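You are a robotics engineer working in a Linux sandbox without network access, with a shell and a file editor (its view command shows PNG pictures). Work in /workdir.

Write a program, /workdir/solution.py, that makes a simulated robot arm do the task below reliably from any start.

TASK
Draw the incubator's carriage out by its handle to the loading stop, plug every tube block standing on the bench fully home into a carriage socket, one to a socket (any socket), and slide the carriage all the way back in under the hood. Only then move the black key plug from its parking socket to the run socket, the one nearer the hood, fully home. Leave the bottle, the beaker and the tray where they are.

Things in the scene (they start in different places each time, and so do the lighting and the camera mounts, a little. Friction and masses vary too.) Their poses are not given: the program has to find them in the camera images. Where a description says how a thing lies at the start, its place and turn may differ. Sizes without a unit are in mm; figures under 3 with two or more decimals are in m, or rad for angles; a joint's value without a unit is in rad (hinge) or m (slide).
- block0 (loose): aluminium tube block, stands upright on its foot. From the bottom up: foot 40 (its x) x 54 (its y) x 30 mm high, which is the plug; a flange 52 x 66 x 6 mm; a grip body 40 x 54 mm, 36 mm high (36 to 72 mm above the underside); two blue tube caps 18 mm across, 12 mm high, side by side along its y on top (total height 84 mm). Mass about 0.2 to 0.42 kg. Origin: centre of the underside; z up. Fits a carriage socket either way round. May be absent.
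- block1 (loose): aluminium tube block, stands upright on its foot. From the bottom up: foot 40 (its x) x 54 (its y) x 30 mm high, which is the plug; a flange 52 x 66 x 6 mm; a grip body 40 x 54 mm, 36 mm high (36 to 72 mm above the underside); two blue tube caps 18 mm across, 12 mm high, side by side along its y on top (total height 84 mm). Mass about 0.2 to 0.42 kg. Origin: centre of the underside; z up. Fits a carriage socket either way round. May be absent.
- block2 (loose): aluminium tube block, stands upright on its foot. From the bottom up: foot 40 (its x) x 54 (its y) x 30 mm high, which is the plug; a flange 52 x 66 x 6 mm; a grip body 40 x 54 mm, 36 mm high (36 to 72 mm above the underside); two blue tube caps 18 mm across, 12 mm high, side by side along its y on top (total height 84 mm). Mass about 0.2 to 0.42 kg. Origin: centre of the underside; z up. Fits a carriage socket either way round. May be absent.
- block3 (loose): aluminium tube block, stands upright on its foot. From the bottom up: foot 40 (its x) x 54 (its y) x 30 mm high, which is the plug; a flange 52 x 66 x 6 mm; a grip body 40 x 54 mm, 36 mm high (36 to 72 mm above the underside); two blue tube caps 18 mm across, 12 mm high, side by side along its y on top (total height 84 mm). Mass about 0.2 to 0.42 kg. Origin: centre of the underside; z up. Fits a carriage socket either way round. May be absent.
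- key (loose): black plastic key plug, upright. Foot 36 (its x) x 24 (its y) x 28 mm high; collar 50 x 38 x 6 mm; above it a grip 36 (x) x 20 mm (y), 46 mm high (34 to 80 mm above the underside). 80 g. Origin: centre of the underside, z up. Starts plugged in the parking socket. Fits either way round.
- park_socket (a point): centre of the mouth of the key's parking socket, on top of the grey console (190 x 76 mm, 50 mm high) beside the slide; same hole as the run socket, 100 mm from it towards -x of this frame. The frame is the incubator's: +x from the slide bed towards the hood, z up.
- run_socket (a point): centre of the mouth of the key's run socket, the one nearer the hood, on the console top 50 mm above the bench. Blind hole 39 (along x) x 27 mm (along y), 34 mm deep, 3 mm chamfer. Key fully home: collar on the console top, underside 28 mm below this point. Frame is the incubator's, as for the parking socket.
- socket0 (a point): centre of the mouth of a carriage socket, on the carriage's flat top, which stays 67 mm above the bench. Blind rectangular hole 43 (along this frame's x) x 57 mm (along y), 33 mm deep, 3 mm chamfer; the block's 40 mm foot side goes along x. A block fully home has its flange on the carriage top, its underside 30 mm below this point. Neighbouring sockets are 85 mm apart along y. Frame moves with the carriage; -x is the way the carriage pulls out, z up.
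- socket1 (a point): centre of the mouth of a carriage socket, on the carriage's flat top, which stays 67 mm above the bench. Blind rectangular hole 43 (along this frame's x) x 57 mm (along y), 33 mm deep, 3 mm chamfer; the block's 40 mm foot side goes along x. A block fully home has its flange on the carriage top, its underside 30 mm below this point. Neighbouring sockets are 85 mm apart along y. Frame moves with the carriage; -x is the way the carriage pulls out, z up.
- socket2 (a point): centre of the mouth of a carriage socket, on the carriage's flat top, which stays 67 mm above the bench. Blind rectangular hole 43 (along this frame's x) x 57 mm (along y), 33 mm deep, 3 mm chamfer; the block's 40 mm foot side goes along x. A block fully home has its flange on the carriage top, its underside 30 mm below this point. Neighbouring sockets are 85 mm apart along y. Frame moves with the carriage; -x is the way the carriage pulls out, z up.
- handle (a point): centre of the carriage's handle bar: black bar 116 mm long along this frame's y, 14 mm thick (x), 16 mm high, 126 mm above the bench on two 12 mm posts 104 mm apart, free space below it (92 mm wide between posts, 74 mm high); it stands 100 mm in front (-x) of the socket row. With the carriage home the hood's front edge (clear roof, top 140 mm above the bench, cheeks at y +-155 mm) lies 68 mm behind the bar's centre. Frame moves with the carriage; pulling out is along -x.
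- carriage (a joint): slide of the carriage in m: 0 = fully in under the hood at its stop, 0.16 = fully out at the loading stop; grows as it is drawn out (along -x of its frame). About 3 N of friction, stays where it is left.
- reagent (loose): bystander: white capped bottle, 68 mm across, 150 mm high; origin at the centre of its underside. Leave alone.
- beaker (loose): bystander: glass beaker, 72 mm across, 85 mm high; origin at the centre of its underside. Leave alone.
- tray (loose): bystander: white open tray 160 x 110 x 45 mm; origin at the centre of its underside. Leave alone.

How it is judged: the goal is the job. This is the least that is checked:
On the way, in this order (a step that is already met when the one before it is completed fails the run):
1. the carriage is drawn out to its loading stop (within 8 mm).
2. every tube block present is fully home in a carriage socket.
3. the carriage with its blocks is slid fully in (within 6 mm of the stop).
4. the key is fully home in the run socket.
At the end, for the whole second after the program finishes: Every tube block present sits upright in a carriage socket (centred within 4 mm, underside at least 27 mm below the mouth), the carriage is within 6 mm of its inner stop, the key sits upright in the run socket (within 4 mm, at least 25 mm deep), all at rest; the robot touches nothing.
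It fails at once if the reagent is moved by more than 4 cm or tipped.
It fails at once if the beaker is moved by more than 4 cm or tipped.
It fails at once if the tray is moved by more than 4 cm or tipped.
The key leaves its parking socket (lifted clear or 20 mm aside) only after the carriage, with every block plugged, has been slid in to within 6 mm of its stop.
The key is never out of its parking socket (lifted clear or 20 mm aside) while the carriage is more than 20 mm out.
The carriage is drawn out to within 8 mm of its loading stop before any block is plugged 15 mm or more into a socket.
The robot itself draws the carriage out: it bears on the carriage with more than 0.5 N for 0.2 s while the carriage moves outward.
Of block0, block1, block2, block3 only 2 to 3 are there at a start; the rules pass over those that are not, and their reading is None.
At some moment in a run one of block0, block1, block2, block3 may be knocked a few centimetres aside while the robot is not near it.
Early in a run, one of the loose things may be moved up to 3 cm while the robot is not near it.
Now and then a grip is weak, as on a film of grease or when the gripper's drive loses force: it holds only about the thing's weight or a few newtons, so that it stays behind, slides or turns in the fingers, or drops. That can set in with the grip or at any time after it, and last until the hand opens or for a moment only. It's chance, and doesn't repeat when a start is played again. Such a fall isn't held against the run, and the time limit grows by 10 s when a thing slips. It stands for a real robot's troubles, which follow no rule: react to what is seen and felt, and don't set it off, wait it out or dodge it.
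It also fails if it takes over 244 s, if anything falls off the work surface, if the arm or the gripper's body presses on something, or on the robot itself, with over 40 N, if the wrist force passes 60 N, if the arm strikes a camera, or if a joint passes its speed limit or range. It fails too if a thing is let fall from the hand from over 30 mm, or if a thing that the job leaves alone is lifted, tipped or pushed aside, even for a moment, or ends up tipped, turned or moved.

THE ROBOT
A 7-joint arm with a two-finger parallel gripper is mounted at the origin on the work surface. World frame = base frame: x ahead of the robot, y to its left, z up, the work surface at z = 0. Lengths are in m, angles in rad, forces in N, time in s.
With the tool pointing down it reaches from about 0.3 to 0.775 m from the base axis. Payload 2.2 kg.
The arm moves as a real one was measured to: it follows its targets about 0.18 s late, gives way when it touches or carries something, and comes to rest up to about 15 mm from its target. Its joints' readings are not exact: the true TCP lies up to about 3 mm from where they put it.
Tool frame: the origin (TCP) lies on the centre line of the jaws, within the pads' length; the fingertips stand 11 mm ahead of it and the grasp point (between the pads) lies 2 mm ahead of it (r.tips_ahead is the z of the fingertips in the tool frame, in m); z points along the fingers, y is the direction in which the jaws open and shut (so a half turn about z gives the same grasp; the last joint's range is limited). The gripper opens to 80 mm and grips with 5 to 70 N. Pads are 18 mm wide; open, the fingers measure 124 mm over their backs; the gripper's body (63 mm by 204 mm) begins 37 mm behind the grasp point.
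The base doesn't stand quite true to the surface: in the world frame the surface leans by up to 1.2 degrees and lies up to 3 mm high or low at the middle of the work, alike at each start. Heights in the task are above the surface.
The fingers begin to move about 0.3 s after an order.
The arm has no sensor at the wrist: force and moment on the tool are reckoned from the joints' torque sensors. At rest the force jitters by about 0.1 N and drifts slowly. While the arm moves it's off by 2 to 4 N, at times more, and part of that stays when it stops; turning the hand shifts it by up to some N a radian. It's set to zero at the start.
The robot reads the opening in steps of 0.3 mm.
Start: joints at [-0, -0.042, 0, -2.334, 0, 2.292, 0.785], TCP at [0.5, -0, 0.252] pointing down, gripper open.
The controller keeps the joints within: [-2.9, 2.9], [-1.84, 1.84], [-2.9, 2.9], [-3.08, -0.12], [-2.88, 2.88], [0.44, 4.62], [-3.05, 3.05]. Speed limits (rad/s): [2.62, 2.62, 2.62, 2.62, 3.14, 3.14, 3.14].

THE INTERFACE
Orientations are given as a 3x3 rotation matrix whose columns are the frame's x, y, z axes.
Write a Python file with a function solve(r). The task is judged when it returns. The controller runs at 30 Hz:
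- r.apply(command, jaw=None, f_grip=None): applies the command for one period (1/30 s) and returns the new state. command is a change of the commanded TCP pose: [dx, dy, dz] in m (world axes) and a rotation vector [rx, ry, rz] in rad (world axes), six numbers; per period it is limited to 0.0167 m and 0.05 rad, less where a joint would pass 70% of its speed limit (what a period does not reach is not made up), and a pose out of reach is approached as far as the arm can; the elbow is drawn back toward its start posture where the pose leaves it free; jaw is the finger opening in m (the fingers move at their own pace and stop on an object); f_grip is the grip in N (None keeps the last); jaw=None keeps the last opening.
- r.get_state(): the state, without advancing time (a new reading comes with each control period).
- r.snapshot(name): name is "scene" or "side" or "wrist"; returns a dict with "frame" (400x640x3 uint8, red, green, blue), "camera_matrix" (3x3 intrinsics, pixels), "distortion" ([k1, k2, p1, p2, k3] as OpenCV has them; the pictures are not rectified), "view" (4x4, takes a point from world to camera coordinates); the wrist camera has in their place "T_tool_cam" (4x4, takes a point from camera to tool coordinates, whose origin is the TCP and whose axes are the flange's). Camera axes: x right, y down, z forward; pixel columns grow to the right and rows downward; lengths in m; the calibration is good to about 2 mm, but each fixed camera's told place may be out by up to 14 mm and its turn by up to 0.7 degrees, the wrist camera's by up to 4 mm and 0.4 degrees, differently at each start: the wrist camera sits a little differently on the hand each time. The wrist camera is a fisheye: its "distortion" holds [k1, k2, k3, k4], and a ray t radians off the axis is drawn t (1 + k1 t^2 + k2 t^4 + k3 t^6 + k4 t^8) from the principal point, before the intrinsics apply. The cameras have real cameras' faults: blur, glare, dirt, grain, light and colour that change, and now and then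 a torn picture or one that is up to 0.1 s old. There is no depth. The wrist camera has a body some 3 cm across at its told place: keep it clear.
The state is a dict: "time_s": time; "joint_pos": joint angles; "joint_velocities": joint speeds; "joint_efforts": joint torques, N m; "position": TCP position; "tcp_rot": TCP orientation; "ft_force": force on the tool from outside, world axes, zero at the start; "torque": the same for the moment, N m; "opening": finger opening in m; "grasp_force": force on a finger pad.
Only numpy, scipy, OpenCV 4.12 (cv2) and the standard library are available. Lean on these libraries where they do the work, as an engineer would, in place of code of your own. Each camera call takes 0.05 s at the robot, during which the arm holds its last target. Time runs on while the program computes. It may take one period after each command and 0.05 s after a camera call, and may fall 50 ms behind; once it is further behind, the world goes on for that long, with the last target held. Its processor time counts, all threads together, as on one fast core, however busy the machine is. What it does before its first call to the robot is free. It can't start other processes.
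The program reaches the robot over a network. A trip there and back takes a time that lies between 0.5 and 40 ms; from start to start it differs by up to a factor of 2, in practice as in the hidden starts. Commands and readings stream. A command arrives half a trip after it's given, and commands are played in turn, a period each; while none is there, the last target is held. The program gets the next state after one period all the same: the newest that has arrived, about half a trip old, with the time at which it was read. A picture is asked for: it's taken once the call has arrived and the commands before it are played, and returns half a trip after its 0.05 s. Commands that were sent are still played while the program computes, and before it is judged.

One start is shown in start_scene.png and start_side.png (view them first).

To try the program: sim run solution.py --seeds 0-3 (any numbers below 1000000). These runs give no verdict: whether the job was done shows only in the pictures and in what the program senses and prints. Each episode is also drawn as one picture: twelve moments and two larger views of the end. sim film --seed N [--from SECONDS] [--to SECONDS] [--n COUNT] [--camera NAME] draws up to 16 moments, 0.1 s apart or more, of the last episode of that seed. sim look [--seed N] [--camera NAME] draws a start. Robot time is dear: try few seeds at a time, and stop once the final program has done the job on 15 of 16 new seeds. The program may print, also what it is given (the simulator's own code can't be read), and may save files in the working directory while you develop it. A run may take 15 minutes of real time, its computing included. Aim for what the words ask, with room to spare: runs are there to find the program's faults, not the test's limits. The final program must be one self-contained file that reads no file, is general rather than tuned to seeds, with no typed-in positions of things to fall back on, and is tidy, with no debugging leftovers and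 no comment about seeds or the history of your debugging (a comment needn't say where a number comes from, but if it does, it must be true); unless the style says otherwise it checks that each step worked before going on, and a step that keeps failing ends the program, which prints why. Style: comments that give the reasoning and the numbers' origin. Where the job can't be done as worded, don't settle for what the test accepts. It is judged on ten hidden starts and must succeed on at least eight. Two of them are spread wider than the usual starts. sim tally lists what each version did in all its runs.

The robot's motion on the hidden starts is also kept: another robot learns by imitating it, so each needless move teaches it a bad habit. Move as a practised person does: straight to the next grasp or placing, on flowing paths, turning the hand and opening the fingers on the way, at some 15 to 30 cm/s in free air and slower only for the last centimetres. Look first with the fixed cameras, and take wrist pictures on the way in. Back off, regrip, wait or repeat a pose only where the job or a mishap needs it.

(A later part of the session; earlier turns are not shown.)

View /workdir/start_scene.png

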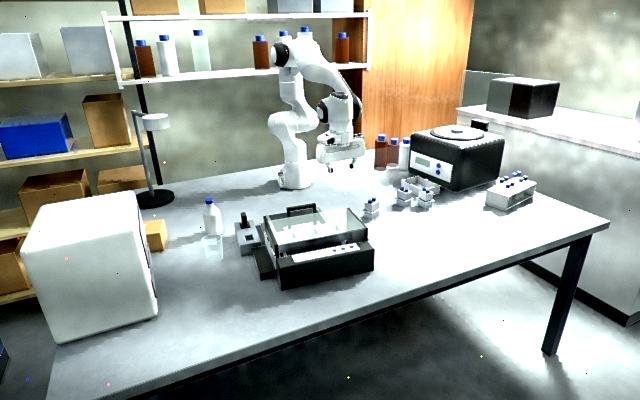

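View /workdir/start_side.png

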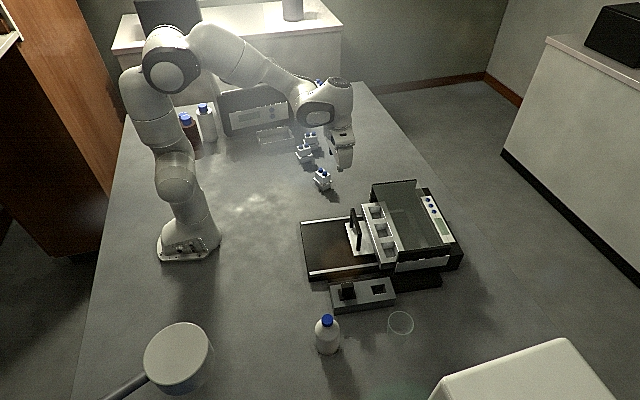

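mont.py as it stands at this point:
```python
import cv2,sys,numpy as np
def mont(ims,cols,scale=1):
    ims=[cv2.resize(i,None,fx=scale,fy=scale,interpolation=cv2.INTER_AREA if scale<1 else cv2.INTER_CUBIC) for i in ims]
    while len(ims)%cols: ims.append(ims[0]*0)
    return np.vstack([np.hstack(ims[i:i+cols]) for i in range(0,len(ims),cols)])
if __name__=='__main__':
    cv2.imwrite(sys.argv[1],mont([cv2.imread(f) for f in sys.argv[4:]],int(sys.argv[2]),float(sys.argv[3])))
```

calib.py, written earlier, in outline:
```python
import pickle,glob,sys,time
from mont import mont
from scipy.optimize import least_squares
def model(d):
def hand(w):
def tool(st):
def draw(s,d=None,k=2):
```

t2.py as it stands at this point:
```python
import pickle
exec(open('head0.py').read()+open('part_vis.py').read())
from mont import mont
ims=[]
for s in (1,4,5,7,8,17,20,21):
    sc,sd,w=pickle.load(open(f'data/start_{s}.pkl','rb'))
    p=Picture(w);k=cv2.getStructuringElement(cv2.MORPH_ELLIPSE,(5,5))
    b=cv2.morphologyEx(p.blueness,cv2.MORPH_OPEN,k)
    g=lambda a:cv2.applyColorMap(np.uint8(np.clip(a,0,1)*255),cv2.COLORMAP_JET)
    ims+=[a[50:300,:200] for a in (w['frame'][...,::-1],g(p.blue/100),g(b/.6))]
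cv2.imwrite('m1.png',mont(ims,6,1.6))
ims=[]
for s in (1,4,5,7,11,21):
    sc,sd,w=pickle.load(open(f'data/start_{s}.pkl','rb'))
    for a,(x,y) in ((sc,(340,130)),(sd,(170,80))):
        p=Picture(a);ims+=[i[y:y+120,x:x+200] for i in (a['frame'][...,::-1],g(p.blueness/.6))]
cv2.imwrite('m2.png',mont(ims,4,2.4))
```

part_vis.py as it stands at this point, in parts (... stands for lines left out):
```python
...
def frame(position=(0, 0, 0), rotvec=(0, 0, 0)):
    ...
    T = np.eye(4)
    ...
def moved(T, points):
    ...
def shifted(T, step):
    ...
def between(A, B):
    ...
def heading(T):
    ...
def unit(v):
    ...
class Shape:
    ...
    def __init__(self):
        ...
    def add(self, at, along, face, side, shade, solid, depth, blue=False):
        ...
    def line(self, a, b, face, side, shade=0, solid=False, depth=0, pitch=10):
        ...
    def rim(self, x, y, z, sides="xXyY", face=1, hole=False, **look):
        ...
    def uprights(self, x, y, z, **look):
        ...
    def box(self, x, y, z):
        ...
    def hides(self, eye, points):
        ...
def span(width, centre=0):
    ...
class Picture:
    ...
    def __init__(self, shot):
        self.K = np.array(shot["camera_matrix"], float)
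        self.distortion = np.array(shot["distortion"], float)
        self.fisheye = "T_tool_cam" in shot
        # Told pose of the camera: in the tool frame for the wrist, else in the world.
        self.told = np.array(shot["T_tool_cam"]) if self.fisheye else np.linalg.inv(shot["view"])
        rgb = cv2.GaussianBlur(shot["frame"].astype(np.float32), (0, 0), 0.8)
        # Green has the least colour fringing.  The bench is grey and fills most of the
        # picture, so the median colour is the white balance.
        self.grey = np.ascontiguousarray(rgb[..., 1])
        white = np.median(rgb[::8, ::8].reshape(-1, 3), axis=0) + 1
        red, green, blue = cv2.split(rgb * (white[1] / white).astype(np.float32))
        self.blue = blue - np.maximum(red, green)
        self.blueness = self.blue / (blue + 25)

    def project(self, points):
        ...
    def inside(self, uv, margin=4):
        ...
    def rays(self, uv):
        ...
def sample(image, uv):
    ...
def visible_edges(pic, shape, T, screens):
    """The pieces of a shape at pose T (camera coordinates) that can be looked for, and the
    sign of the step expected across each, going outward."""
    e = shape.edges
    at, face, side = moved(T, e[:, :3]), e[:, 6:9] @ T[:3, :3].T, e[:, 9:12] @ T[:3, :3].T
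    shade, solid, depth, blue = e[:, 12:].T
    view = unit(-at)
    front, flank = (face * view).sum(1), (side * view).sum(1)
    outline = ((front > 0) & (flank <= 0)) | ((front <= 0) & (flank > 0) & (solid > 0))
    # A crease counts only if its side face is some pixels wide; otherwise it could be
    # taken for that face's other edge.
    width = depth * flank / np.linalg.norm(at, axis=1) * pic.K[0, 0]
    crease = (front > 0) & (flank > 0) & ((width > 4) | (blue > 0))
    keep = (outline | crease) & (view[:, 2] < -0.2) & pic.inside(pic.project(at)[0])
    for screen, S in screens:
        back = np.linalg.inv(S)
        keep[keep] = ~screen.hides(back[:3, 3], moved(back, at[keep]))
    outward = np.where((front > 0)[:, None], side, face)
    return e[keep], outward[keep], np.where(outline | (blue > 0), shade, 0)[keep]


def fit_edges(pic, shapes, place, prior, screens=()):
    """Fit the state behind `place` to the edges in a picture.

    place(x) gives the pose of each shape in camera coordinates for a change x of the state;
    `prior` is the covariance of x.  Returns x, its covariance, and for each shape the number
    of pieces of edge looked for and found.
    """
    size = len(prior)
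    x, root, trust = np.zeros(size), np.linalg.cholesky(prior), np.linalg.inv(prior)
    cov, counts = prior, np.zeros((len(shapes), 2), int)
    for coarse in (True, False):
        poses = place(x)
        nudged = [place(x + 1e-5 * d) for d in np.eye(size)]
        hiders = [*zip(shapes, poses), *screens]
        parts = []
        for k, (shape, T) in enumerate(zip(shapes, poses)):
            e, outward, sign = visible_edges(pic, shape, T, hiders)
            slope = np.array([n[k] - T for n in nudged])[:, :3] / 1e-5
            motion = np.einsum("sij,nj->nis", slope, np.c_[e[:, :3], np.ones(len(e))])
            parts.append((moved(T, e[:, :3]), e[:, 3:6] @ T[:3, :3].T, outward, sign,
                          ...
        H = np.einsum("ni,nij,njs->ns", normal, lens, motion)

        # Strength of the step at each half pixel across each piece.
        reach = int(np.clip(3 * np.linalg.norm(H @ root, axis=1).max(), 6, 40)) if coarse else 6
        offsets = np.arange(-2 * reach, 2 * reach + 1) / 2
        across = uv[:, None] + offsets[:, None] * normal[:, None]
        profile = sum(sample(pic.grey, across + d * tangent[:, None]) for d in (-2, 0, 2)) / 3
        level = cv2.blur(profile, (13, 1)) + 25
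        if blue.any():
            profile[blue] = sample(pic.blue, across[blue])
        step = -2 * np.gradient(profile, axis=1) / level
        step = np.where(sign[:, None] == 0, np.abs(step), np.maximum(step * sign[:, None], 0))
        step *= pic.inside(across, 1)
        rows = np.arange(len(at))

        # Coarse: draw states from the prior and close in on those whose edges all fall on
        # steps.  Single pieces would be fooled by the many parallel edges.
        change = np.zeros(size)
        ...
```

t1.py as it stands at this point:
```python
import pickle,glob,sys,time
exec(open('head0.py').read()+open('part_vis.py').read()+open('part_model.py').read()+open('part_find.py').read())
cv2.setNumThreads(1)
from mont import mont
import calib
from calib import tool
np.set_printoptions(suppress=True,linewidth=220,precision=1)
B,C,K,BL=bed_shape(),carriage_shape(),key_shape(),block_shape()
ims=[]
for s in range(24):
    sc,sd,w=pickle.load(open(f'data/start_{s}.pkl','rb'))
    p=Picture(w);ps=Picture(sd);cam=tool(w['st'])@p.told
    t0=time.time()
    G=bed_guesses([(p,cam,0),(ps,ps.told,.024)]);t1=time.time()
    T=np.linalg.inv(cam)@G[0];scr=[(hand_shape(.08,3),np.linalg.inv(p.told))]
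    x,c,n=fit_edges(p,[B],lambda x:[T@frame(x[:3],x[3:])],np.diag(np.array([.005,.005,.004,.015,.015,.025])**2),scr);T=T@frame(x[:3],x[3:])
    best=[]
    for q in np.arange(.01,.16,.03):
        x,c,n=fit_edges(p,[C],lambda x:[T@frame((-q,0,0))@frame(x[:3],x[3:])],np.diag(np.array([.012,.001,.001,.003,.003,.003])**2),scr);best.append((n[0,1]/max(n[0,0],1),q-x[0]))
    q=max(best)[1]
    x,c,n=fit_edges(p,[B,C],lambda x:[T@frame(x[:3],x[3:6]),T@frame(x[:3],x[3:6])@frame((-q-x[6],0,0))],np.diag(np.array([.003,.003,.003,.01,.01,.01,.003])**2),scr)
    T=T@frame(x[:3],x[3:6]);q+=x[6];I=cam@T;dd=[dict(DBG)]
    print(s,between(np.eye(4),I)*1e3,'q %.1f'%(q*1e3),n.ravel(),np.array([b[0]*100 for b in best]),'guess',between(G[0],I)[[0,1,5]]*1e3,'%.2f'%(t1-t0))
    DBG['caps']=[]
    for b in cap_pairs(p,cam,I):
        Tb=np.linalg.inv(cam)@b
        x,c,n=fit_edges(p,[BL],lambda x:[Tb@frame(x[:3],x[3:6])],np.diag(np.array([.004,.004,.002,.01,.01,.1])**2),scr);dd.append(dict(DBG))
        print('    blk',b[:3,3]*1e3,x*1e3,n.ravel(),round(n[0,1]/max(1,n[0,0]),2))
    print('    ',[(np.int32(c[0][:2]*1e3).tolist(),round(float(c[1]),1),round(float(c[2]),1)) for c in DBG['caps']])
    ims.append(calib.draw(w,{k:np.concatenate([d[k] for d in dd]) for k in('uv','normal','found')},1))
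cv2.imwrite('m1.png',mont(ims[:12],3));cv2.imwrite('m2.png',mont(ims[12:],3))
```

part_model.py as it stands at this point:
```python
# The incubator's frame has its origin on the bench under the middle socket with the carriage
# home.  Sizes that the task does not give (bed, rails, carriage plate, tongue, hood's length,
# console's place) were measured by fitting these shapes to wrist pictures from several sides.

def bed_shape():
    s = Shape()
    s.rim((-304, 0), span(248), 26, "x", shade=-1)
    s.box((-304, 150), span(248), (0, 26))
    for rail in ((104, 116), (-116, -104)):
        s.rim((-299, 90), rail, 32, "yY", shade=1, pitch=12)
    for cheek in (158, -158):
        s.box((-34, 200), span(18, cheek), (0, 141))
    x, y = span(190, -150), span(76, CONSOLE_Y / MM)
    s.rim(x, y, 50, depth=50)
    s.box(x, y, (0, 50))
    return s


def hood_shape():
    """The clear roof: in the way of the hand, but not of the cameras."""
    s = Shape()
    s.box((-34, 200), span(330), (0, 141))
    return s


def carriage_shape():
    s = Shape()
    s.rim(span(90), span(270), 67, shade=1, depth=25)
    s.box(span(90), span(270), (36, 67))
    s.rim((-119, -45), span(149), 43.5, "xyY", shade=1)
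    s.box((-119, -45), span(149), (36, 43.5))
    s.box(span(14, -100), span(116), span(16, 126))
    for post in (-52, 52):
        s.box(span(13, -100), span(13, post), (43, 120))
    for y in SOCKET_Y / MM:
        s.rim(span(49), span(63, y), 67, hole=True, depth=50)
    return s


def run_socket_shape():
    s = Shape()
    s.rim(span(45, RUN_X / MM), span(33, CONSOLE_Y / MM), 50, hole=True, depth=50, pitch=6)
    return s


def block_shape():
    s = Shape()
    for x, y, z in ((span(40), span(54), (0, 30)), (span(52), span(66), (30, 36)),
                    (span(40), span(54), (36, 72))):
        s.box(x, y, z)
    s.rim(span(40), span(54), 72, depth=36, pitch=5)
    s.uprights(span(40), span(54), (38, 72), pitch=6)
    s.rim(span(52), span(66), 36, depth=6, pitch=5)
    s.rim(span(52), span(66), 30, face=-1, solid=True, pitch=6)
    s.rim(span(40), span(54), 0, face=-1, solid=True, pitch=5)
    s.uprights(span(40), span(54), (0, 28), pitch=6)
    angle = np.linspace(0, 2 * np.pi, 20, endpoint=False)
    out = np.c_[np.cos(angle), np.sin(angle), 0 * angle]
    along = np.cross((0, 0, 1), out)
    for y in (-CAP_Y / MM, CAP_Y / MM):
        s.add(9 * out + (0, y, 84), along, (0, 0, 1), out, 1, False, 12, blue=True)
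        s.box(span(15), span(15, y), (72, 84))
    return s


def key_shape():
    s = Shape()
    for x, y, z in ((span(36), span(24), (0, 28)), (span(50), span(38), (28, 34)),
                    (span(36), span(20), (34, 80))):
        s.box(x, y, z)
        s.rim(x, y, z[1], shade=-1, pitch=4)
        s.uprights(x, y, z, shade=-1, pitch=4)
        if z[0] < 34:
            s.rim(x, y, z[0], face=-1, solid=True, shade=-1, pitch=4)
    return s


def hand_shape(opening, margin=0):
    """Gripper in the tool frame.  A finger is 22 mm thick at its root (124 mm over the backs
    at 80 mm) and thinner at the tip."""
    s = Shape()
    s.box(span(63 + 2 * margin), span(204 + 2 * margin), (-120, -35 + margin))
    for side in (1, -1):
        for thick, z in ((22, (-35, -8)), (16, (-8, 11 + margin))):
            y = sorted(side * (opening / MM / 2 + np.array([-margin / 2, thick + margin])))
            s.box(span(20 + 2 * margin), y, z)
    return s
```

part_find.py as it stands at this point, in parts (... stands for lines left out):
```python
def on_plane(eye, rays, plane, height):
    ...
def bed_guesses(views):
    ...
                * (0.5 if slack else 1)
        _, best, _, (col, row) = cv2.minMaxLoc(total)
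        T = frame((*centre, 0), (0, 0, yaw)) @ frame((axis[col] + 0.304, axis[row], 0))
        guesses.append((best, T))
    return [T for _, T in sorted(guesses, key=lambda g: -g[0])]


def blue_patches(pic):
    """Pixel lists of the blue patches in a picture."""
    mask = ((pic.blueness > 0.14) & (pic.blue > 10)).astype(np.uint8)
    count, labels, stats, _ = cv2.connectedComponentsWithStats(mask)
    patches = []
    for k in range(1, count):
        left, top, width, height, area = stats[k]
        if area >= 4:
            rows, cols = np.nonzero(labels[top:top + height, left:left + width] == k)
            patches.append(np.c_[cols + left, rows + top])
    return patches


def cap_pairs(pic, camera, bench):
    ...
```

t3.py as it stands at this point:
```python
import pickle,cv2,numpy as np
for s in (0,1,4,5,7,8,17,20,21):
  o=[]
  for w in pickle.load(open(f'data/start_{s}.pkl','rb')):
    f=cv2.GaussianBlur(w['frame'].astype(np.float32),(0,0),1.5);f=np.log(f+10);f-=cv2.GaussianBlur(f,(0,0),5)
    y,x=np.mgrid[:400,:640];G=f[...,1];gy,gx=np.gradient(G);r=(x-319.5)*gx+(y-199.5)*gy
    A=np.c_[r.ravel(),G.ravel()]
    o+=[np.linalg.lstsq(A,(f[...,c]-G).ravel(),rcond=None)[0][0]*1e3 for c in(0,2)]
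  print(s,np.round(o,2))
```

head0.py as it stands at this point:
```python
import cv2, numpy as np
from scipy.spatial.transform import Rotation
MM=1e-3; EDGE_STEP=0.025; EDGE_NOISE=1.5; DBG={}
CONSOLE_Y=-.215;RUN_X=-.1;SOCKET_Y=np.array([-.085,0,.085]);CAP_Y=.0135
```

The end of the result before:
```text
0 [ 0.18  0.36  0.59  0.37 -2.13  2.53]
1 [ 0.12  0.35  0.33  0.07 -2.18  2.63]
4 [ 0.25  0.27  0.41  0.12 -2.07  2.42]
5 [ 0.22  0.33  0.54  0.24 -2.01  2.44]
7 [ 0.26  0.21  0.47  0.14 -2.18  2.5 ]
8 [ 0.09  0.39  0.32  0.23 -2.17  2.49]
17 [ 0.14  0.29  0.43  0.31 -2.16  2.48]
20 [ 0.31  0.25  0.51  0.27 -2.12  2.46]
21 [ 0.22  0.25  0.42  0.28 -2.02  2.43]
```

```bash
cd /workdir; cat > part_head.py <<'E'
"""Load the incubator: draw the carriage out, plug the tube blocks in, shut it, move the key.

Seeing.  The incubator, the blocks and the key are found by fitting their edges to wrist
pictures.  One Kalman filter holds the incubator's pose, the carriage's slide and the error in
the wrist camera's mount.  A held thing and its socket are measured in the same picture, so the
errors of the mount and of the joint readings drop out where it matters.  The fixed cameras
help to find the incubator, tell where the bottle is, and point to blocks the wrist has missed.

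Moving.  A motion is a sum of overlapping smooth strokes (up, across, down), and what a picture
on the way corrects is one more stroke, so the hand need not stop to look.
"""
import itertools

import cv2
import numpy as np
from scipy.spatial.transform import Rotation

cv2.setNumThreads(1)  # the time of all threads is counted, so more of them gain nothing
DBG = {}  #DEV

MM = 1e-3
PERIOD = 1 / 30

# Places in the incubator's frame (see the shapes below).
STROKE = 0.16
HANDLE = np.array([-0.100, 0, 0.126])
SOCKET_Y = np.array([-0.085, 0, 0.085])
CARRIAGE_TOP, CONSOLE_TOP = 0.067, 0.050
RUN_X, PARK_X, CONSOLE_Y = -0.100, -0.200, -0.215
CAP_Y = 0.0135                  # a cap's centre lies a quarter of the block's length out

EDGE_STEP = 0.025               # least change of brightness per pixel, as a share, that is an edge
EDGE_NOISE = 1.5                # px; more than the scatter, as neighbouring pieces err alike
DOWN = np.diag([1.0, -1, -1, 1])  # the tool pointing down, its x along the outer x


class Failure(Exception):
    """A step that cannot be made to work; it ends the program."""


class Dropped(Exception):
    """What the fingers held is no longer between them."""


E
python3 - <<'E'
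import re
s=open('part_vis.py').read()
s=s.replace('''        # Green has the least colour fringing.  The bench is grey and fills most of the
        # picture, so the median colour is the white balance.
        self.grey = np.ascontiguousarray(rgb[..., 1])
        white = np.median(rgb[::8, ::8].reshape(-1, 3), axis=0) + 1
        red, green, blue = cv2.split(rgb * (white[1] / white).astype(np.float32))
        self.blue = blue - np.maximum(red, green)
        self.blueness = self.blue / (blue + 25)
''','''        red, self.grey, blue = cv2.split(rgb)
        if self.fisheye:
            # This lens draws red 0.23 % larger than green and blue as much smaller (measured);
            # left so, every bright edge would have a blue fringe.
            height, width = red.shape
            red, blue = (cv2.warpAffine(plane, cv2.getRotationMatrix2D((width / 2, height / 2), 0, scale),
                                        (width, height), borderMode=cv2.BORDER_REPLICATE)
                         for plane, scale in ((red, 0.9977), (blue, 1.0023)))
        # Most of the picture is grey bench, so its median colour gives the white balance.
        white = [float(np.median(plane[::8, ::8])) + 1 for plane in (red, self.grey, blue)]
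        red, blue = red * (white[1] / white[0]), blue * (white[1] / white[2])
        self.blueness = (blue - np.maximum(red, self.grey)) / (blue + 25)
''')
s=s.replace('''        level = cv2.blur(profile, (13, 1)) + 25
        if blue.any():
            profile[blue] = sample(pic.blue, across[blue])
        step = -2 * np.gradient(profile, axis=1) / level
''','''        level = cv2.blur(profile, (13, 1)) + 25
        if blue.any():
            profile[blue], level[blue] = sample(pic.blueness, across[blue]), 0.7
        step = -2 * np.gradient(profile, axis=1) / level
''')
s=s.replace("((width > 4) | (blue > 0))","(width > 4)").replace("np.where(outline | (blue > 0), shade, 0)","np.where(outline, shade, 0)").replace("shade, solid, depth, blue = e[:, 12:].T","shade, solid, depth = e[:, 12:15].T")
s=s.replace("def fit_edges(pic, shapes, place, prior, screens=()):","def fit_edges(pic, shapes, place, prior, screens, breathe):")
s=s.replace("`prior` is the covariance of x.  Returns x, its covariance, and for each shape the number\n    of pieces of edge looked for and found.","`prior` is the covariance of x; `screens` are other (shape, pose) pairs that may hide them;\n    `breathe` is called now and then to keep the arm moving.  Returns x, its covariance, and\n    for each shape the number of pieces of edge looked for and found.")
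s=s.replace("        poses = place(x)\n","        breathe()\n        poses = place(x)\n")
open('part_vis.py','w').write(s)
s=open('part_model.py').read()
s=s.replace('''        s.add(9 * out + (0, y, 84), along, (0, 0, 1), out, 1, False, 12, blue=True)
''','''        # The outline in blue, and in grey the dark wall where it meets the bright block.
        s.add(9 * out + (0, y, 84), along, (0, 0, 1), out, 1, False, 0, blue=True)
        s.add(9 * out + (0, y, 72), along, (0, 0, -1), out, 1, True, 0, blue=True)
        s.add(9 * out + (0, y, 72), along, (0, 0, -1), out, -1, True, 0)
''')
s=s.replace("((22, (-35, -8)), (16, (-8, 11 + margin)))","((22, (-35, -15)), (17, (-15, 11 + margin)))")
s=s.replace('''def run_socket_shape():
    s = Shape()
    s.rim(span(45, RUN_X / MM), span(33, CONSOLE_Y / MM), 50, hole=True, depth=50, pitch=6)
    return s
''','''def key_socket_shape():
    s = Shape()
    s.rim(span(45), span(33), 28, hole=True, depth=50, pitch=6)
    return s


def bottle_shape():
    s = Shape()
    s.box(span(68), span(68), (0, 120))
    s.box(span(44), span(44), (120, 150))
    return s
''')
s+='''

def undersides(shape):
    """Points over the faces of a shape's boxes that are lowest when the tool points down."""
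    points = []
    for low, high in shape.boxes:
        x, y = (np.linspace(a, b, int((b - a) / 0.014) + 2) for a, b in zip(low[:2], high[:2]))
        points += [(a, b, high[2]) for a in x for b in y]
    return np.array(points)


BED, HOOD, CARRIAGE, KEY_SOCKET = bed_shape(), hood_shape(), carriage_shape(), key_socket_shape()
BLOCK, KEY, BOTTLE = block_shape(), key_shape(), bottle_shape()
'''
open('part_model.py','w').write(s)
s=open('part_find.py').read()
s=s[:s.index('def blue_patches')]+'''def blue_patches(pic, least, window):
    """Pixel lists of the patches that are bluer by `least` than the window around them."""
    blueness = cv2.morphologyEx(np.maximum(pic.blueness, 0), cv2.MORPH_TOPHAT,
                                np.ones((window, window), np.uint8))
    mask = (blueness > least).astype(np.uint8)
    if pic.fisheye:  # what is left of the colour fringes is thinner than any cap
        mask = cv2.morphologyEx(mask, cv2.MORPH_OPEN, cv2.getStructuringElement(cv2.MORPH_ELLIPSE, (5, 5)))
    count, labels, stats, _ = cv2.connectedComponentsWithStats(mask)
    patches = []
    for k in range(1, count):
        left, top, width, height, area = stats[k]
        rows, cols = np.nonzero(labels[top:top + height, left:left + width] == k)
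        if area >= 4 and blueness[rows + top, cols + left].max() > 1.4 * least:
            patches.append(np.c_[cols + left, rows + top])
    return patches


def cap_pairs(pic, camera, bench, standing=0.0):
    """Rough poses of upright blocks in a wrist picture, from their pairs of blue caps."""
    groups = []
    for uv in blue_patches(pic, 0.09, 61):
        uv = uv[np.linspace(0, len(uv) - 1, 80).astype(int)]
        at = on_plane(camera[:3, 3], pic.rays(uv) @ camera[:3, :3].T, bench, standing + 0.081)[:, :2]
        # The two caps of a block are 27 mm apart; caps of different blocks 50 mm or more.
        mates = [g for g in groups if np.linalg.norm(g[0].mean(0) - at.mean(0)) < 0.038]
        if mates:
            mates[0].append(at)
        else:
            groups.append([at])
    poses = []
    for group in groups:
        at = np.vstack(group)
        spread, axes = np.linalg.eigh(np.cov(at.T))
        narrow, long = np.sqrt(np.maximum(spread, 0)) / MM
        DBG.setdefault('caps',[]).append((moved(bench,np.r_[at.mean(0),0]),narrow,long,len(group)))  #DEV
        # Two 18 mm discs 27 mm apart have standard deviations of 4.5 and 14 mm; a slanting
        # view smears them out.
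        if 2.5 < narrow < 10 and 10 < long < 21:
            poses.append(bench @ frame((*at.mean(0), standing), (0, 0, np.arctan2(axes[1, 0], axes[0, 0]))))
    return poses


def in_workspace(point):
    """The free bench within the arm's reach; lab gear with blue parts stands beyond it."""
    return 0.24 < np.hypot(point[0], point[1]) < 0.80 and point[0] > 0.1 and abs(point[1]) < 0.53
'''
open('part_find.py','w').write(s)
E
cat > part_arm.py <<'E'


# ---------------------------------------------------------------- the arm

# The arm's links as (a, d, alpha) in modified Denavit-Hartenberg form.  They are those of a
# Franka arm and give the reported TCP from the reported joint angles to 0.1 mm.
LINKS = [(0, 0.333, 0), (0, 0, -np.pi / 2), (0, 0.316, np.pi / 2), (0.0825, 0, np.pi / 2),
         (-0.0825, 0.384, -np.pi / 2), (0, 0, np.pi / 2), (0.088, 0, np.pi / 2)]
# A joint stands still until its target is some way off, and stops short by as much.  These are
# a little less than the dead bands measured in free moves, so adding them cannot make it hunt.
DEAD_BAND = np.array([5, 17, 4, 22, 22, 16, 22]) * 1e-3
SPEED, RISE_SPEED, TURN_SPEED = 0.30, 0.22, 1.2   # peaks, in m/s and rad/s


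def jacobian(joints, tcp):
    T, columns = np.eye(4), []
    for (a, d, alpha), angle in zip(LINKS, joints):
        T = T @ frame((a, 0, 0), (alpha, 0, 0)) @ frame((0, 0, d), (0, 0, angle))
        columns.append((T[:3, 2].copy(), tcp - T[:3, 3]))
    axes, levers = np.array(columns).transpose(1, 0, 2)
    return np.vstack([np.cross(axes, levers).T, axes.T])


def tool_pose(v):
    """Pose from the coordinates that strokes are made in: x, y, z, two tilts, and the turn."""
    return frame(v[:3], (v[3], v[4], 0)) @ frame(rotvec=(0, 0, v[5])) @ DOWN


def tool_coordinates(T):
    axis = np.cross((0, 0, 1), -T[:3, 2])
    tilt = unit(axis) * np.arctan2(np.linalg.norm(axis), -T[2, 2])
    turn = heading(frame(rotvec=-tilt) @ T)
    # Of the turns a full circle apart, take the one within the last joint's range.
    middle = np.arctan2(T[1, 3], T[0, 3]) + np.pi / 4
    return np.r_[T[:3, 3], tilt[:2], middle + (turn - middle + np.pi) % (2 * np.pi) - np.pi]


def last_joint(T):
    """About where the last joint stands at a pose with the tool pointing down."""
    return np.arctan2(T[1, 3], T[0, 3]) + np.pi / 4 - tool_coordinates(T)[5]


def ease(u):
    """Share of a stroke done at the share u of its time; its peak speed is 1.5 of the mean."""
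    u = np.clip(u, 0, 1)
    return u * u * (3 - 2 * u)


class Arm:
    """Plays strokes, and makes the arm follow them in spite of its joints' friction."""

    def __init__(self, robot):
        self.robot = robot
        self.state = robot.get_state()
        self.command = self.pose                # the target that the controller has
        self.base = tool_coordinates(self.pose)  # where the finished strokes have led
        self.strokes = []                       # (change, start, duration)
        self.clock = 0.0                        # stands still while a picture is taken
        self.sent = [(-1.0, self.base)]         # recent references, with their times
        self.expected = self.base.copy()        # where an arm without friction would be now
        self.trim = np.zeros(7)                 # learned joint offsets: load and the like
        self.track = [(self.state["time_s"], self.pose)]
        self.jaw, self.grip = None, None
        self.touching = False                   # errors then come from contact: learn nothing
        self.least_opening = None               # below this the held thing is gone
        self.stepped = time.process_time()

    @property
    def pose(self):
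        T = np.eye(4)
        T[:3, :3], T[:3, 3] = self.state["tcp_rot"], self.state["position"]
        return T

    @property
    def goal(self):
        return self.base + sum(change for change, _, _ in self.strokes)

    @property
    def time_left(self):
        return max([start + duration - self.clock for _, start, duration in self.strokes], default=0)

    @property
    def reference(self):
        return self.base + sum(change * ease((self.clock - start) / duration)
                               for change, start, duration in self.strokes)

    @property
    def force(self):
        return np.array(self.state["ft_force"])

    def pose_at(self, moment):
        """Tool pose and velocity at a recent moment."""
        times = [t for t, _ in self.track]
        i = int(np.clip(np.searchsorted(times, moment), 1, len(times) - 1))
        (t0, A), (t1, B) = self.track[i - 1], self.track[i]
        velocity = between(A, B) / max(t1 - t0, 0.01)
        return shifted(A, velocity * (moment - t0)), velocity

    @property
    def speed(self):
        return np.linalg.norm(self.pose_at(self.state["time_s"])[1][:3])

    def stroke(self, change, duration, delay=0.0):
        change = np.r_[change, np.zeros(6 - len(change))]
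        self.strokes.append((change, self.clock + max(delay, 0), duration))

    def steer(self, change, least=0.4):
        """A correction, as quick as its size allows; returns how long it takes."""
        duration = max(least, 1.5 * np.linalg.norm(change[:3]) / 0.12, 1.5 * np.abs(change[3:]).max() / 0.5)
        self.stroke(change, duration)
        return duration

    def halt(self):
        """Drop the strokes, and come to rest in a short way."""
        here = self.reference
        self.clock += PERIOD
        velocity = (self.reference - here) / PERIOD
        self.base, self.strokes = here - velocity * 0.1, []
        # The second half of a stroke runs down from full speed to rest.
        self.strokes.append((velocity * 0.2, self.clock - 0.15, 0.3))

    def yield_to_contact(self):
        """Take the pose that contact has left the hand in as its target, which lets the force off."""
        self.base, self.strokes = self.reference, []
        self.stroke(tool_coordinates(self.pose) - self.base, 0.2)

    def read(self, state):
        elapsed = state["time_s"] - self.state["time_s"]
        self.state = state
        if elapsed > 0:
            self.track = self.track[-20:] + [(state["time_s"], self.pose)]
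            # The arm's 0.18 s are about half dead time and half a first-order lag.
            times, references = zip(*self.sent)
            due = references[max(np.searchsorted(times, state["time_s"] - DEAD_TIME) - 1, 0)]
            self.expected += (due - self.expected) * (1 - np.exp(-elapsed / LAG))

    def step(self):
        """One control period."""
        self.clock += PERIOD
        self.base = self.base + sum(c for c, start, duration in self.strokes if start + duration <= self.clock)
        self.strokes = [s for s in self.strokes if s[1] + s[2] > self.clock]
        reference = self.reference
        self.sent = self.sent[-15:] + [(self.state["time_s"], reference)]

        pose, target = self.pose, tool_pose(reference)
        J = jacobian(self.state["joint_pos"], pose[:3, 3])
        share = np.array([1, 1, 0.3, 1, 1, 1, 1])  # the controller keeps the third joint nearly still
        to_joints = share[:, None] * np.linalg.pinv(J * share)
        to_go = to_joints @ between(pose, target)
        if not self.touching:
            # At speed the error is mostly a misjudged lag, so only slow joints learn.
            error = to_joints @ between(pose, tool_pose(self.expected))
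            slow = 1 / (1 + (np.array(self.state["joint_velocities"]) / 0.15) ** 2)
            self.trim = np.clip(self.trim + 3.0 * PERIOD * slow * np.clip(error, -0.02, 0.02), -0.06, 0.06)
        push = DEAD_BAND * np.clip(to_go / 0.004, -1, 1)
        change = between(self.command, shifted(target, J @ (push + self.trim)))
        # Stay inside the controller's limits, or it would lose part of the step unseen.
        change /= max(1, np.linalg.norm(change[:3]) / 0.016, np.linalg.norm(change[3:]) / 0.048)
        self.command = shifted(self.command, change)
        self.read(self.robot.apply(change, jaw=self.jaw, f_grip=self.grip))
        self.stepped = time.process_time()
        LOG.append(dict(self.state, ref=reference, exp=self.expected.copy(), cmd=self.command, trim=self.trim, touch=self.touching, jaw=self.jaw))  #DEV
        if self.least_opening is not None and self.state["opening"] < self.least_opening:
            self.least_opening = None
            raise Dropped

    def breathe(self):
        """Keep a motion going during a long computation."""
        if self.strokes and time.process_time() - self.stepped > PERIOD / 2:
            self.step()

    def run(self, seconds, until=lambda: False):
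        """Play for a time; tells whether the condition ended it."""
        for _ in range(round(seconds / PERIOD)):
            if until():
                return True
            self.step()
        return until()

    def snapshot(self, name):
        shot = self.robot.snapshot(name)
        self.read(self.robot.get_state())
        self.stepped = time.process_time()
        return Picture(shot)
E
sed -i 's/^import itertools/import itertools\nimport time/' part_head.py
sed -i 's/^SPEED, RISE/DEAD_TIME, LAG = 0.075, 0.11\nSPEED, RISE/' part_arm.py
cat > part_scene.py <<'E'


# ---------------------------------------------------------------- what is where

class Thing:
    """A block or the key.  Its pose is kept in the incubator's frame, or in the tool's while
    it is held."""

    def __init__(self, shape, pose):
        self.shape, self.pose = shape, pose


class View:
    """A wrist picture with the tool's pose and velocity when it was taken."""

    def __init__(self, arm):
        self.pic = arm.snapshot("wrist")
        self.tool, self.velocity = arm.pose_at(arm.state["time_s"] - PICTURE_AGE)
        self.opening = arm.state["opening"]
        self.id = NSNAP[0] - 1  #DEV


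def share_found(counts):
    looked_for, found = np.sum(counts, axis=0)
    return found / max(looked_for, 30)


class Scene:
    """The estimate of the incubator and of the things around it."""

    def __init__(self, arm):
        self.arm = arm
        self.incubator, self.slide, self.mount = np.eye(4), 0.0, np.eye(4)
        # State of the filter: mount (shift, turn), incubator (shift, turn), slide.  The
        # mount's told pose is good to 4 mm and 0.4 degrees.
        self.cov = np.diag(np.r_[[2 * MM] * 3, [0.004] * 3, [4 * MM] * 3, [0.012] * 3, 3 * MM] ** 2)
        self.last_tool = arm.pose
        self.loose = []         # blocks on the bench
        self.plugged = {}       # socket number -> block, posed in the carriage's frame
        self.key = Thing(KEY, self.key_home(PARK_X))
        self.held = None
        self.bottles = []

    @staticmethod
    def key_home(x):
        return frame((x, CONSOLE_Y, CONSOLE_TOP - 0.028))

    def block_home(self, socket):
        return frame((-self.slide, SOCKET_Y[socket], CARRIAGE_TOP - 0.030))

    def solids(self, without=None):
        """(shape, pose in the incubator's frame) of all that stands about."""
        things = [(BED, np.eye(4)), (CARRIAGE, frame((-self.slide, 0, 0)))]
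        things += [(BLOCK, self.block_home(socket)) for socket in self.plugged]
        things += [(t.shape, t.pose) for t in (*self.loose, self.key) if t not in (without, self.held)]
        return things

    def obstacles(self, without=None):
        return [*self.solids(without), (HOOD, np.eye(4)), *((BOTTLE, T) for T in self.bottles)]

    def camera(self, view):
        return view.tool @ view.pic.told @ self.mount

    def screens(self, view, things, hand=True):
        """Those things, and the hand with what it holds, in camera coordinates."""
        to_camera = np.linalg.inv(self.camera(view))
        screens = [(shape, to_camera @ self.incubator @ T) for shape, T in things]
        screens.append((hand_shape(view.opening, margin=3), to_camera @ view.tool))
        if self.held and hand:
            screens.append((self.held.shape, to_camera @ view.tool @ self.held.pose))
        return screens

    def fit(self, view, shapes, place, prior, screens):
        result = fit_edges(view.pic, shapes, place, prior, screens, self.arm.breathe)
        FITS.append((view.id, share_found(result[2]), {k: DBG.get(k) for k in ('uv', 'normal', 'found')}))  #DEV
        return result

    # ---- the incubator

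    def fit_incubator(self, view, incubator, slide, cov):
        """Fit from a guess; returns the share of edges found and the state that goes with it."""
        parts = [(BED, np.eye(4))]
        for x in (PARK_X, RUN_X):
            if self.key is not self.held and np.allclose(self.key.pose, self.key_home(x)):
                parts.append((KEY, self.key.pose))
            else:
                parts.append((KEY_SOCKET, self.key_home(x)))

        def state(x):
            return self.mount @ frame(x[:3], x[3:6]), shifted(incubator, x[6:12]), slide + x[12]

        def place(x):
            mount, base, out = state(x)
            camera = shifted(view.tool, view.velocity * x[13]) @ view.pic.told @ mount
            T = np.linalg.inv(camera) @ base
            return [T @ frame((-out, 0, 0))] + [T @ P for _, P in parts]

        # The last unknown is the picture's true age.
        prior = block_diag(cov, AGE_SPREAD ** 2)
        blocks = [(shape, T) for shape, T in self.solids() if shape is BLOCK]
        x, posterior, counts = self.fit(view, [CARRIAGE] + [shape for shape, _ in parts], place, prior,
                                        self.screens(view, blocks))
        say(f'  inc[{view.id}] {counts.ravel()} dx {np.round(x[6:13]*1e3,1)} mount {np.round(between(np.eye(4),state(x)[0])*1e3,1)} age {x[13]*1e3:.0f} v {np.linalg.norm(view.velocity[:3])*1e3:.0f} q {(slide+x[12])*1e3:.1f}')  #DEV
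        return counts, (*state(x), posterior[:13, :13])

    def find_incubator(self, view, side):
        """First sight: no pose is assumed but that the slide opens towards the robot's side."""
        camera = self.camera(view)
        to_camera = np.linalg.inv(camera)
        screens = self.screens(view, [])
        doubt = np.diag(np.array([6 * MM, 5 * MM, 4 * MM, 0.015, 0.015, 0.025]) ** 2)
        for guess in bed_guesses([(view.pic, camera, 0), (side, side.told, 0.024)])[:4]:
            # A shadow can pass for the bed's front edge, so the console and key have their say
            # about the place along the slide.
            beds = []
            for along in (0, 0.018, -0.018):
                T = guess @ frame((along, 0, 0))
                x, _, counts = self.fit(
                    view, [BED, KEY, KEY_SOCKET],
                    lambda x: [to_camera @ T @ frame(x[:3], x[3:]) @ P
                               for P in (np.eye(4), self.key.pose, self.key_home(RUN_X))], doubt, screens)
                beds.append((share_found(counts), T @ frame(x[:3], x[3:])))
                if beds[-1][0] > 0.85:
                    break
            bed = max(beds, key=lambda b: b[0])[1]
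            slides = []
            for out in np.arange(0.012, STROKE, 0.028):
                x, _, counts = self.fit(
                    view, [CARRIAGE], lambda x: [to_camera @ bed @ frame(x[:3] - (out, 0, 0), x[3:])],
                    np.diag(np.array([12 * MM, MM, MM, 0.003, 0.003, 0.003]) ** 2), screens)
                if out - x[0] > -0.008:
                    slides.append((share_found(counts), out - x[0]))
                if share_found(counts) > 0.85:
                    break
            counts, state = self.fit_incubator(view, bed, max(slides, default=(0, 0))[1], self.cov)
            if share_found(counts) > 0.7:
                self.mount, self.incubator, self.slide, self.cov = state
                return True
        return False

    def update_incubator(self, view):
        """Refine the estimate with a new picture; tells whether the picture agreed with it."""
        # The joint readings' error changes with the posture, and the incubator seems to move.
        way = between(self.last_tool, view.tool)
        far = np.linalg.norm(way[:3]) + 0.15 * np.linalg.norm(way[3:])
        drift = np.r_[np.zeros(6), [0.3 * MM + 0.004 * far] * 3, [0.001 + 0.006 * far] * 3, 0.3 * MM]
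        self.cov = self.cov + np.diag(drift ** 2)
        self.last_tool = view.tool
        counts, state = self.fit_incubator(view, self.incubator, self.slide, self.cov)
        agrees = counts[:, 0].sum() > 60 and share_found(counts) > 0.62
        if agrees:
            self.mount, self.incubator, self.slide, self.cov = state
        return agrees

    def carriage_moved(self, by):
        self.slide = float(np.clip(self.slide + by, 0, STROKE))
        self.cov[12, 12] += (3 * MM) ** 2

    # ---- loose things

    def fit_standing(self, view, shape, pose, doubt, others):
        """Refine the pose of a thing that is not in the hand; `doubt` is in its own frame."""
        mounted = view.pic.told @ self.mount

        def place(x):
            camera = shifted(view.tool, view.velocity * x[6]) @ mounted
            return [np.linalg.inv(camera) @ self.incubator @ pose @ frame(x[:3], x[3:6])]

        x, _, counts = self.fit(view, [shape], place, np.diag(np.r_[doubt, AGE_SPREAD] ** 2),
                                self.screens(view, others))
        say(f'  stand[{view.id}] at {np.round(pose[:3,3]*1e3)} {counts.ravel()} {share_found(counts):.2f} dx {np.round(x*1e3,1)} v {np.linalg.norm(view.velocity[:3])*1e3:.0f}')  #DEV
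        return share_found(counts), pose @ frame(x[:3], x[3:6])

    def update_blocks(self, view, wanted=None):
        """Find the blocks on the bench anew, since any may have been knocked.  Only the wanted
        one and those that are new or have moved are fitted.  Returns the blocks seen."""
        to_incubator = np.linalg.inv(self.incubator)
        seen = []
        guesses = [to_incubator @ T for T in cap_pairs(view.pic, self.camera(view), self.incubator)
                   if in_workspace(T[:3, 3])]
        taken = [(s, T) for s, T in self.obstacles() if s in (BED, HOOD, CARRIAGE)]
        guesses = [T for T in guesses if clearance(T[None, :3, 3] + (0, 0, 0.01), taken) > 0.012]
        # Pair guesses with known blocks so that the shifts are least; a knock is a few cm.
        gaps = np.array([[np.linalg.norm(T[:2, 3] - b.pose[:2, 3]) for b in self.loose] for T in guesses])
        gaps = np.minimum(gaps.reshape(len(guesses), len(self.loose)), 0.09)
        known = {i: self.loose[j] for i, j in zip(*linear_sum_assignment(gaps)) if gaps[i, j] < 0.09}
        jobs = [(T, known.get(i)) for i, T in enumerate(guesses)]
        if wanted and wanted not in known.values():
            jobs.append((wanted.pose, wanted))  # glare can hide the caps but not the edges
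        for guess, block in jobs:
            if block and block is not wanted and np.linalg.norm(guess[:2, 3] - block.pose[:2, 3]) < 0.012:
                seen.append(block)
                continue
            share, pose = self.fit_standing(view, BLOCK, guess, [4 * MM, 4 * MM, 2 * MM, 0.004, 0.004, 0.1],
                                            self.solids(without=block))
            if share < FOUND:
                continue
            if block is None:
                block = Thing(BLOCK, pose)
                self.loose.append(block)
            # The block looks the same after a half turn; keep the way round that was chosen.
            if pose[:3, 0] @ block.pose[:3, 0] < 0:
                pose = pose @ frame(rotvec=(0, 0, np.pi))
            block.pose = pose
            seen.append(block)
        return seen

    def update_held(self, view):
        """Measure how the held thing sits in the fingers; tells whether it was found there."""
        thing = self.held
        to_camera = np.linalg.inv(view.pic.told @ self.mount)
        screens = self.screens(view, self.solids(), hand=False)
        # Between flat pads a thing can slide along them and turn about the jaws' axis.
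        doubt = np.diag(np.array([2.5 * MM, 1.5 * MM, 3 * MM, 0.01, 0.04, 0.015]) ** 2)
        best = (0, None)
        for slid, turned in ((0, 0), (0.009, 0), (-0.009, 0), (0.018, 0), (0.004, 0.15), (0.004, -0.15)):
            start = frame((0, 0, slid), (0, turned, 0)) @ thing.pose
            x, _, counts = self.fit(view, [thing.shape], lambda x: [to_camera @ frame(x[:3], x[3:]) @ start],
                                    doubt, screens)
            if share_found(counts) > best[0]:
                best = share_found(counts), frame(x[:3], x[3:]) @ start
            say(f'  held[{view.id}] {counts.ravel()} {share_found(counts):.2f} dx {np.round(x*1e3,1)} at {np.round((frame(x[:3], x[3:]) @ start)[:3,3]*1e3,1)} grip {self.arm.state["grasp_force"]:.1f}')  #DEV
            if best[0] > FOUND + 0.05:
                break
        if best[0] > FOUND:
            thing.pose = best[1]
        return best[0] > FOUND

    # ---- the fixed cameras

    def find_bottles(self, side):
        """A bottle's cap is the only large blue patch on the bench, 140 mm up at its middle."""
        eye = side.told[:3, 3]
        self.bottles = []
        for uv in blue_patches(side, 0.2, 25):
            ray = side.rays(uv.mean(0)) @ side.told[:3, :3].T
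            at = on_plane(eye, ray, self.incubator, 0.14)[0]
            world = moved(self.incubator, at)
            across = np.sqrt(len(uv)) * np.linalg.norm(world - eye) / side.K[0, 0]
            # The key is the only thing worked on within the hand's length of it.
            if 0.024 < across < 0.06 and np.linalg.norm(at[:2] - (PARK_X, CONSOLE_Y)) < 0.3 and at[1] < -0.17:
                self.bottles.append(frame((at[0], at[1], 0)))

    def blue_spots(self, scene, side):
        """Places on the bench where both fixed cameras see something blue and small at about a
        block's height or less, and no block is known."""
        sights = [(pic.told[:3, 3], [pic.rays(uv.mean(0))[0] @ pic.told[:3, :3].T
                                     for uv in blue_patches(pic, 0.14, 11) if len(uv) < 120])
                  for pic in (scene, side)]
        (eye_a, rays_a), (eye_b, rays_b) = sights
        to_incubator, spots = np.linalg.inv(self.incubator), []
        for a, b in itertools.product(rays_a, rays_b):
            s, t = np.linalg.lstsq(np.c_[a, -b], eye_b - eye_a, rcond=None)[0]
            p, q = eye_a + s * a, eye_b + t * b
            at = moved(to_incubator, (p + q) / 2)
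            # The told poses may be out by 14 mm and 0.7 degrees, which is 30 to 40 mm here.
            if np.linalg.norm(p - q) < 0.035 and 0 < at[2] < 0.11 and in_workspace((p + q) / 2):
                near = [*self.obstacles(), *((BLOCK, T) for T in spots)]
                if clearance(np.array([[at[0], at[1], 0.04]]), near) > 0.04:
                    spots.append(frame((at[0], at[1], 0)))
        return spots


def clearance(points, obstacles):
    """Least distance from points to the boxes of (shape, pose) pairs."""
    least = np.inf
    for shape, T in obstacles:
        local = moved(np.linalg.inv(T), points)[:, None]
        outside = np.maximum(shape.boxes[:, 0] - local, local - shape.boxes[:, 1])
        distance = np.linalg.norm(np.maximum(outside, 0), axis=2) + np.minimum(outside.max(2), 0)
        least = min(least, distance.min())
    return least


def lift_needed(points, obstacles, beside, above):
    """How far each set of points (sets, points, 3) must rise to pass over the obstacles."""
    need = np.full(len(points), -np.inf)
    for shape, T in obstacles:
        for low, high in shape.boxes:
            local = moved(np.linalg.inv(T), points)
            over = ((local[..., :2] > low[:2] - beside) & (local[..., :2] < high[:2] + beside)).all(2)
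            need = np.maximum(need, np.where(over, high[2] + above - local[..., 2], -np.inf).max(1))
    return need
E
sed -i 's/^from scipy.spatial/from scipy.linalg import block_diag\nfrom scipy.optimize import linear_sum_assignment\nfrom scipy.spatial/; s/^DOWN = /FOUND = 0.6                     # share of a thing'"'"'s edges that must be found; clutter gives 0.3 to 0.5\nPICTURE_AGE, AGE_SPREAD = 0.06, 0.035  # s\nDOWN = /' part_head.py
cat > build.py <<'E'
import os
R=lambda n:open(f'part_{n}.py').read()
src=R('head')+R('vis').replace('#MODEL\n',R('model'))+'\n\n'+R('find')+R('arm')+R('scene')+(R('job') if os.path.exists('part_job.py') else '')
open('solution.py','w').write(''.join(l for l in src.splitlines(True) if '#DEV' not in l))
open('dev.py','w').write(src+'''
import pickle,traceback
LOG=[];FITS=[];SNAPS=[];NSNAP=[0];NOW=[0];TXT=[]
np.set_printoptions(suppress=True,linewidth=220,precision=1)
def say(s): TXT.append('%6.2f %s'%(NOW[0],s))
class Rec:
    def __init__(s,r): s.r=r;s.tips_ahead=r.tips_ahead
    def get_state(s): return s.r.get_state()
    def apply(s,*a,**k):
        st=s.r.apply(*a,**k);NOW[0]=st['time_s'];return st
    def snapshot(s,n):
        a=s.r.get_state();d=s.r.snapshot(n);SNAPS.append(dict(d,name=n,st=a,st2=s.r.get_state()));NSNAP[0]+=1;return d
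_solve=globals().get('solve')
def solve(r):
    global print
    p=print
    def print(*a): say('PRINT '+' '.join(map(str,a)));p('%.1f'%NOW[0],*a)
    try: _solve(Rec(r))
    except Exception: print(traceback.format_exc())
    finally:
        k=int(SNAPS[0]['frame'].sum());p('KEY',k)
        pickle.dump((LOG,SNAPS,FITS,TXT),open(f'data/r_{k}.pkl','wb'))
''')
E
cat > t4.py <<'E'
import pickle,sys,time,dev
from dev import *
from mont import mont
import calib
class Fake:
    def __init__(s,sn): s.sn={a['name']:a for a in sn}
    def get_state(s): return s.sn['wrist']['st']
    def snapshot(s,n): return s.sn[n]
ims=[]
for s in range(24):
    sn=pickle.load(open(f'data/start_{s}.pkl','rb'));arm=Arm(Fake(sn));sc=Scene(arm);TXT.clear();FITS.clear()
    t0=time.process_time();a,b=arm.snapshot('scene'),arm.snapshot('side');v=View(arm);t1=time.process_time()
    ok=sc.find_incubator(v,b);t2=time.process_time();n=len(FITS);sc.update_blocks(v);t3=time.process_time();sc.find_bottles(b)
    sp=sc.blue_spots(a,b);L=sc.loose;sc.loose=[];al=sc.blue_spots(a,b)
    print(s,ok,'q %.0f'%(sc.slide*1e3),'n',n,'%.2f'%FITS[n-1][1],'blk',len(L),np.round([f[1] for f in FITS[n:]],2).tolist(),'spots',len(al),[moved(sc.incubator,T[:3,3]*1)*1e3 for T in sp],'bot',[T[:2,3]*1e3 for T in sc.bottles],'t %.2f %.2f %.2f'%(t1-t0,t2-t1,t3-t2))
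    ims.append(calib.draw(sn[2],{k:np.concatenate([d[2][k] for d in FITS[n-1:]]) for k in('uv','normal','found')},1))
cv2.imwrite('m1.png',mont(ims[:12],3));cv2.imwrite('m2.png',mont(ims[12:],3))
E
export OPENBLAS_NUM_THREADS=1; python3 build.py; python3 t4.py
```

```text
0 True q 33 n 3 0.93 blk 3 [0.72, 0.68, 0.76] spots 4 [array([390.69, 432.51,  -8.21])] bot [array([-355.95, -319.23])] t 0.06 1.39 0.12
1 True q 32 n 6 0.81 blk 3 [0.73, 0.7, 0.71] spots 2 [] bot [] t 0.05 1.18 0.12
2 True q 16 n 5 0.89 blk 2 [0.83, 0.85] spots 2 [] bot [array([-283.73, -462.76])] t 0.04 1.09 0.10
3 True q 44 n 5 0.87 blk 2 [0.73, 0.81] spots 2 [] bot [array([-347.96, -472.39])] t 0.05 1.20 0.09
4 True q 52 n 6 0.90 blk 1 [0.77] spots 1 [] bot [array([-265.14, -193.72]), array([-338.59, -403.48])] t 0.04 0.86 0.03
5 True q 13 n 10 0.79 blk 2 [0.87, 0.86] spots 1 [] bot [] t 0.02 3.93 0.10
6 True q 41 n 5 0.84 blk 2 [0.77, 0.85] spots 0 [] bot [array([-278.57, -395.91])] t 0.04 1.20 0.10
7 True q 48 n 6 0.88 blk 2 [0.76, 0.83] spots 0 [] bot [array([-271.65, -443.71])] t 0.04 1.15 0.07
8 True q 7 n 5 0.86 blk 2 [0.76, 0.9] spots 2 [] bot [array([-347.72, -471.2 ])] t 0.04 1.04 0.08
9 True q 1 n 10 0.87 blk 3 [0.77, 0.8, 0.78] spots 1 [] bot [array([-415.28, -346.72])] t 0.03 1.09 0.10
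10 True q 26 n 3 0.90 blk 3 [0.83, 0.78, 0.86] spots 3 [array([476.85, 416.44,  -8.84])] bot [array([-342.89, -347.65])] t 0.07 1.19 0.13
11 True q 57 n 6 0.90 blk 2 [0.78, 0.86] spots 2 [array([393.45, 412.55, -16.06])] bot [array([-297.1 , -304.36])] t 0.04 1.13 0.08
12 True q 53 n 6 0.91 blk 3 [0.76, 0.89, 0.79] spots 2 [] bot [array([-385.09, -280.08])] t 0.03 0.98 0.11
13 True q 55 n 4 0.93 blk 3 [0.89, 0.83, 0.88] spots 2 [] bot [array([-362.9 , -361.52])] t 0.04 0.70 0.12
14 True q 27 n 3 0.90 blk 2 [0.86, 0.87] spots 1 [] bot [array([-376.77, -346.62])] t 0.04 0.87 0.08
15 True q 28 n 3 0.94 blk 2 [0.72, 0.82] spots 0 [] bot [array([-304.55, -374.15])] t 0.04 0.89 0.08
16 True q 3 n 3 0.91 blk 3 [0.82, 0.85, 0.81] spots 3 [array([458.96, 527.32, -12.68])] bot [array([-377.6 , -365.34])] t 0.03 0.89 0.12
17 True q 44 n 3 0.92 blk 2 [0.79, 0.81] spots 0 [] bot [array([-352.91, -392.88])] t 0.05 0.85 0.08
18 True q 28 n 5 0.85 blk 2 [0.85, 0.89] spots 3 [array([479.57, 453.53, -12.48])] bot [array([-337.13, -383.67])] t 0.04 1.01 0.09
19 True q 19 n 3 0.89 blk 2 [0.78, 0.83] spots 2 [] bot [array([-274.22, -336.75])] t 0.05 1.07 0.09
20 True q 42 n 5 0.88 blk 2 [0.84, 0.83] spots 1 [] bot [array([-372.68, -384.97])] t 0.04 1.05 0.08
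21 True q 58 n 4 0.94 blk 3 [0.81, 0.76, 0.85] spots 3 [] bot [array([-432.27, -291.53])] t 0.04 0.97 0.12
22 True q 3 n 3 0.93 blk 2 [0.85, 0.77] spots 1 [] bot [array([-381.05, -360.44])] t 0.04 0.87 0.08
23 True q 43 n 5 0.92 blk 3 [0.74, 0.82, 0.82] spots 3 [] bot [array([-330.63, -336.85])] t 0.04 1.12 0.16
```

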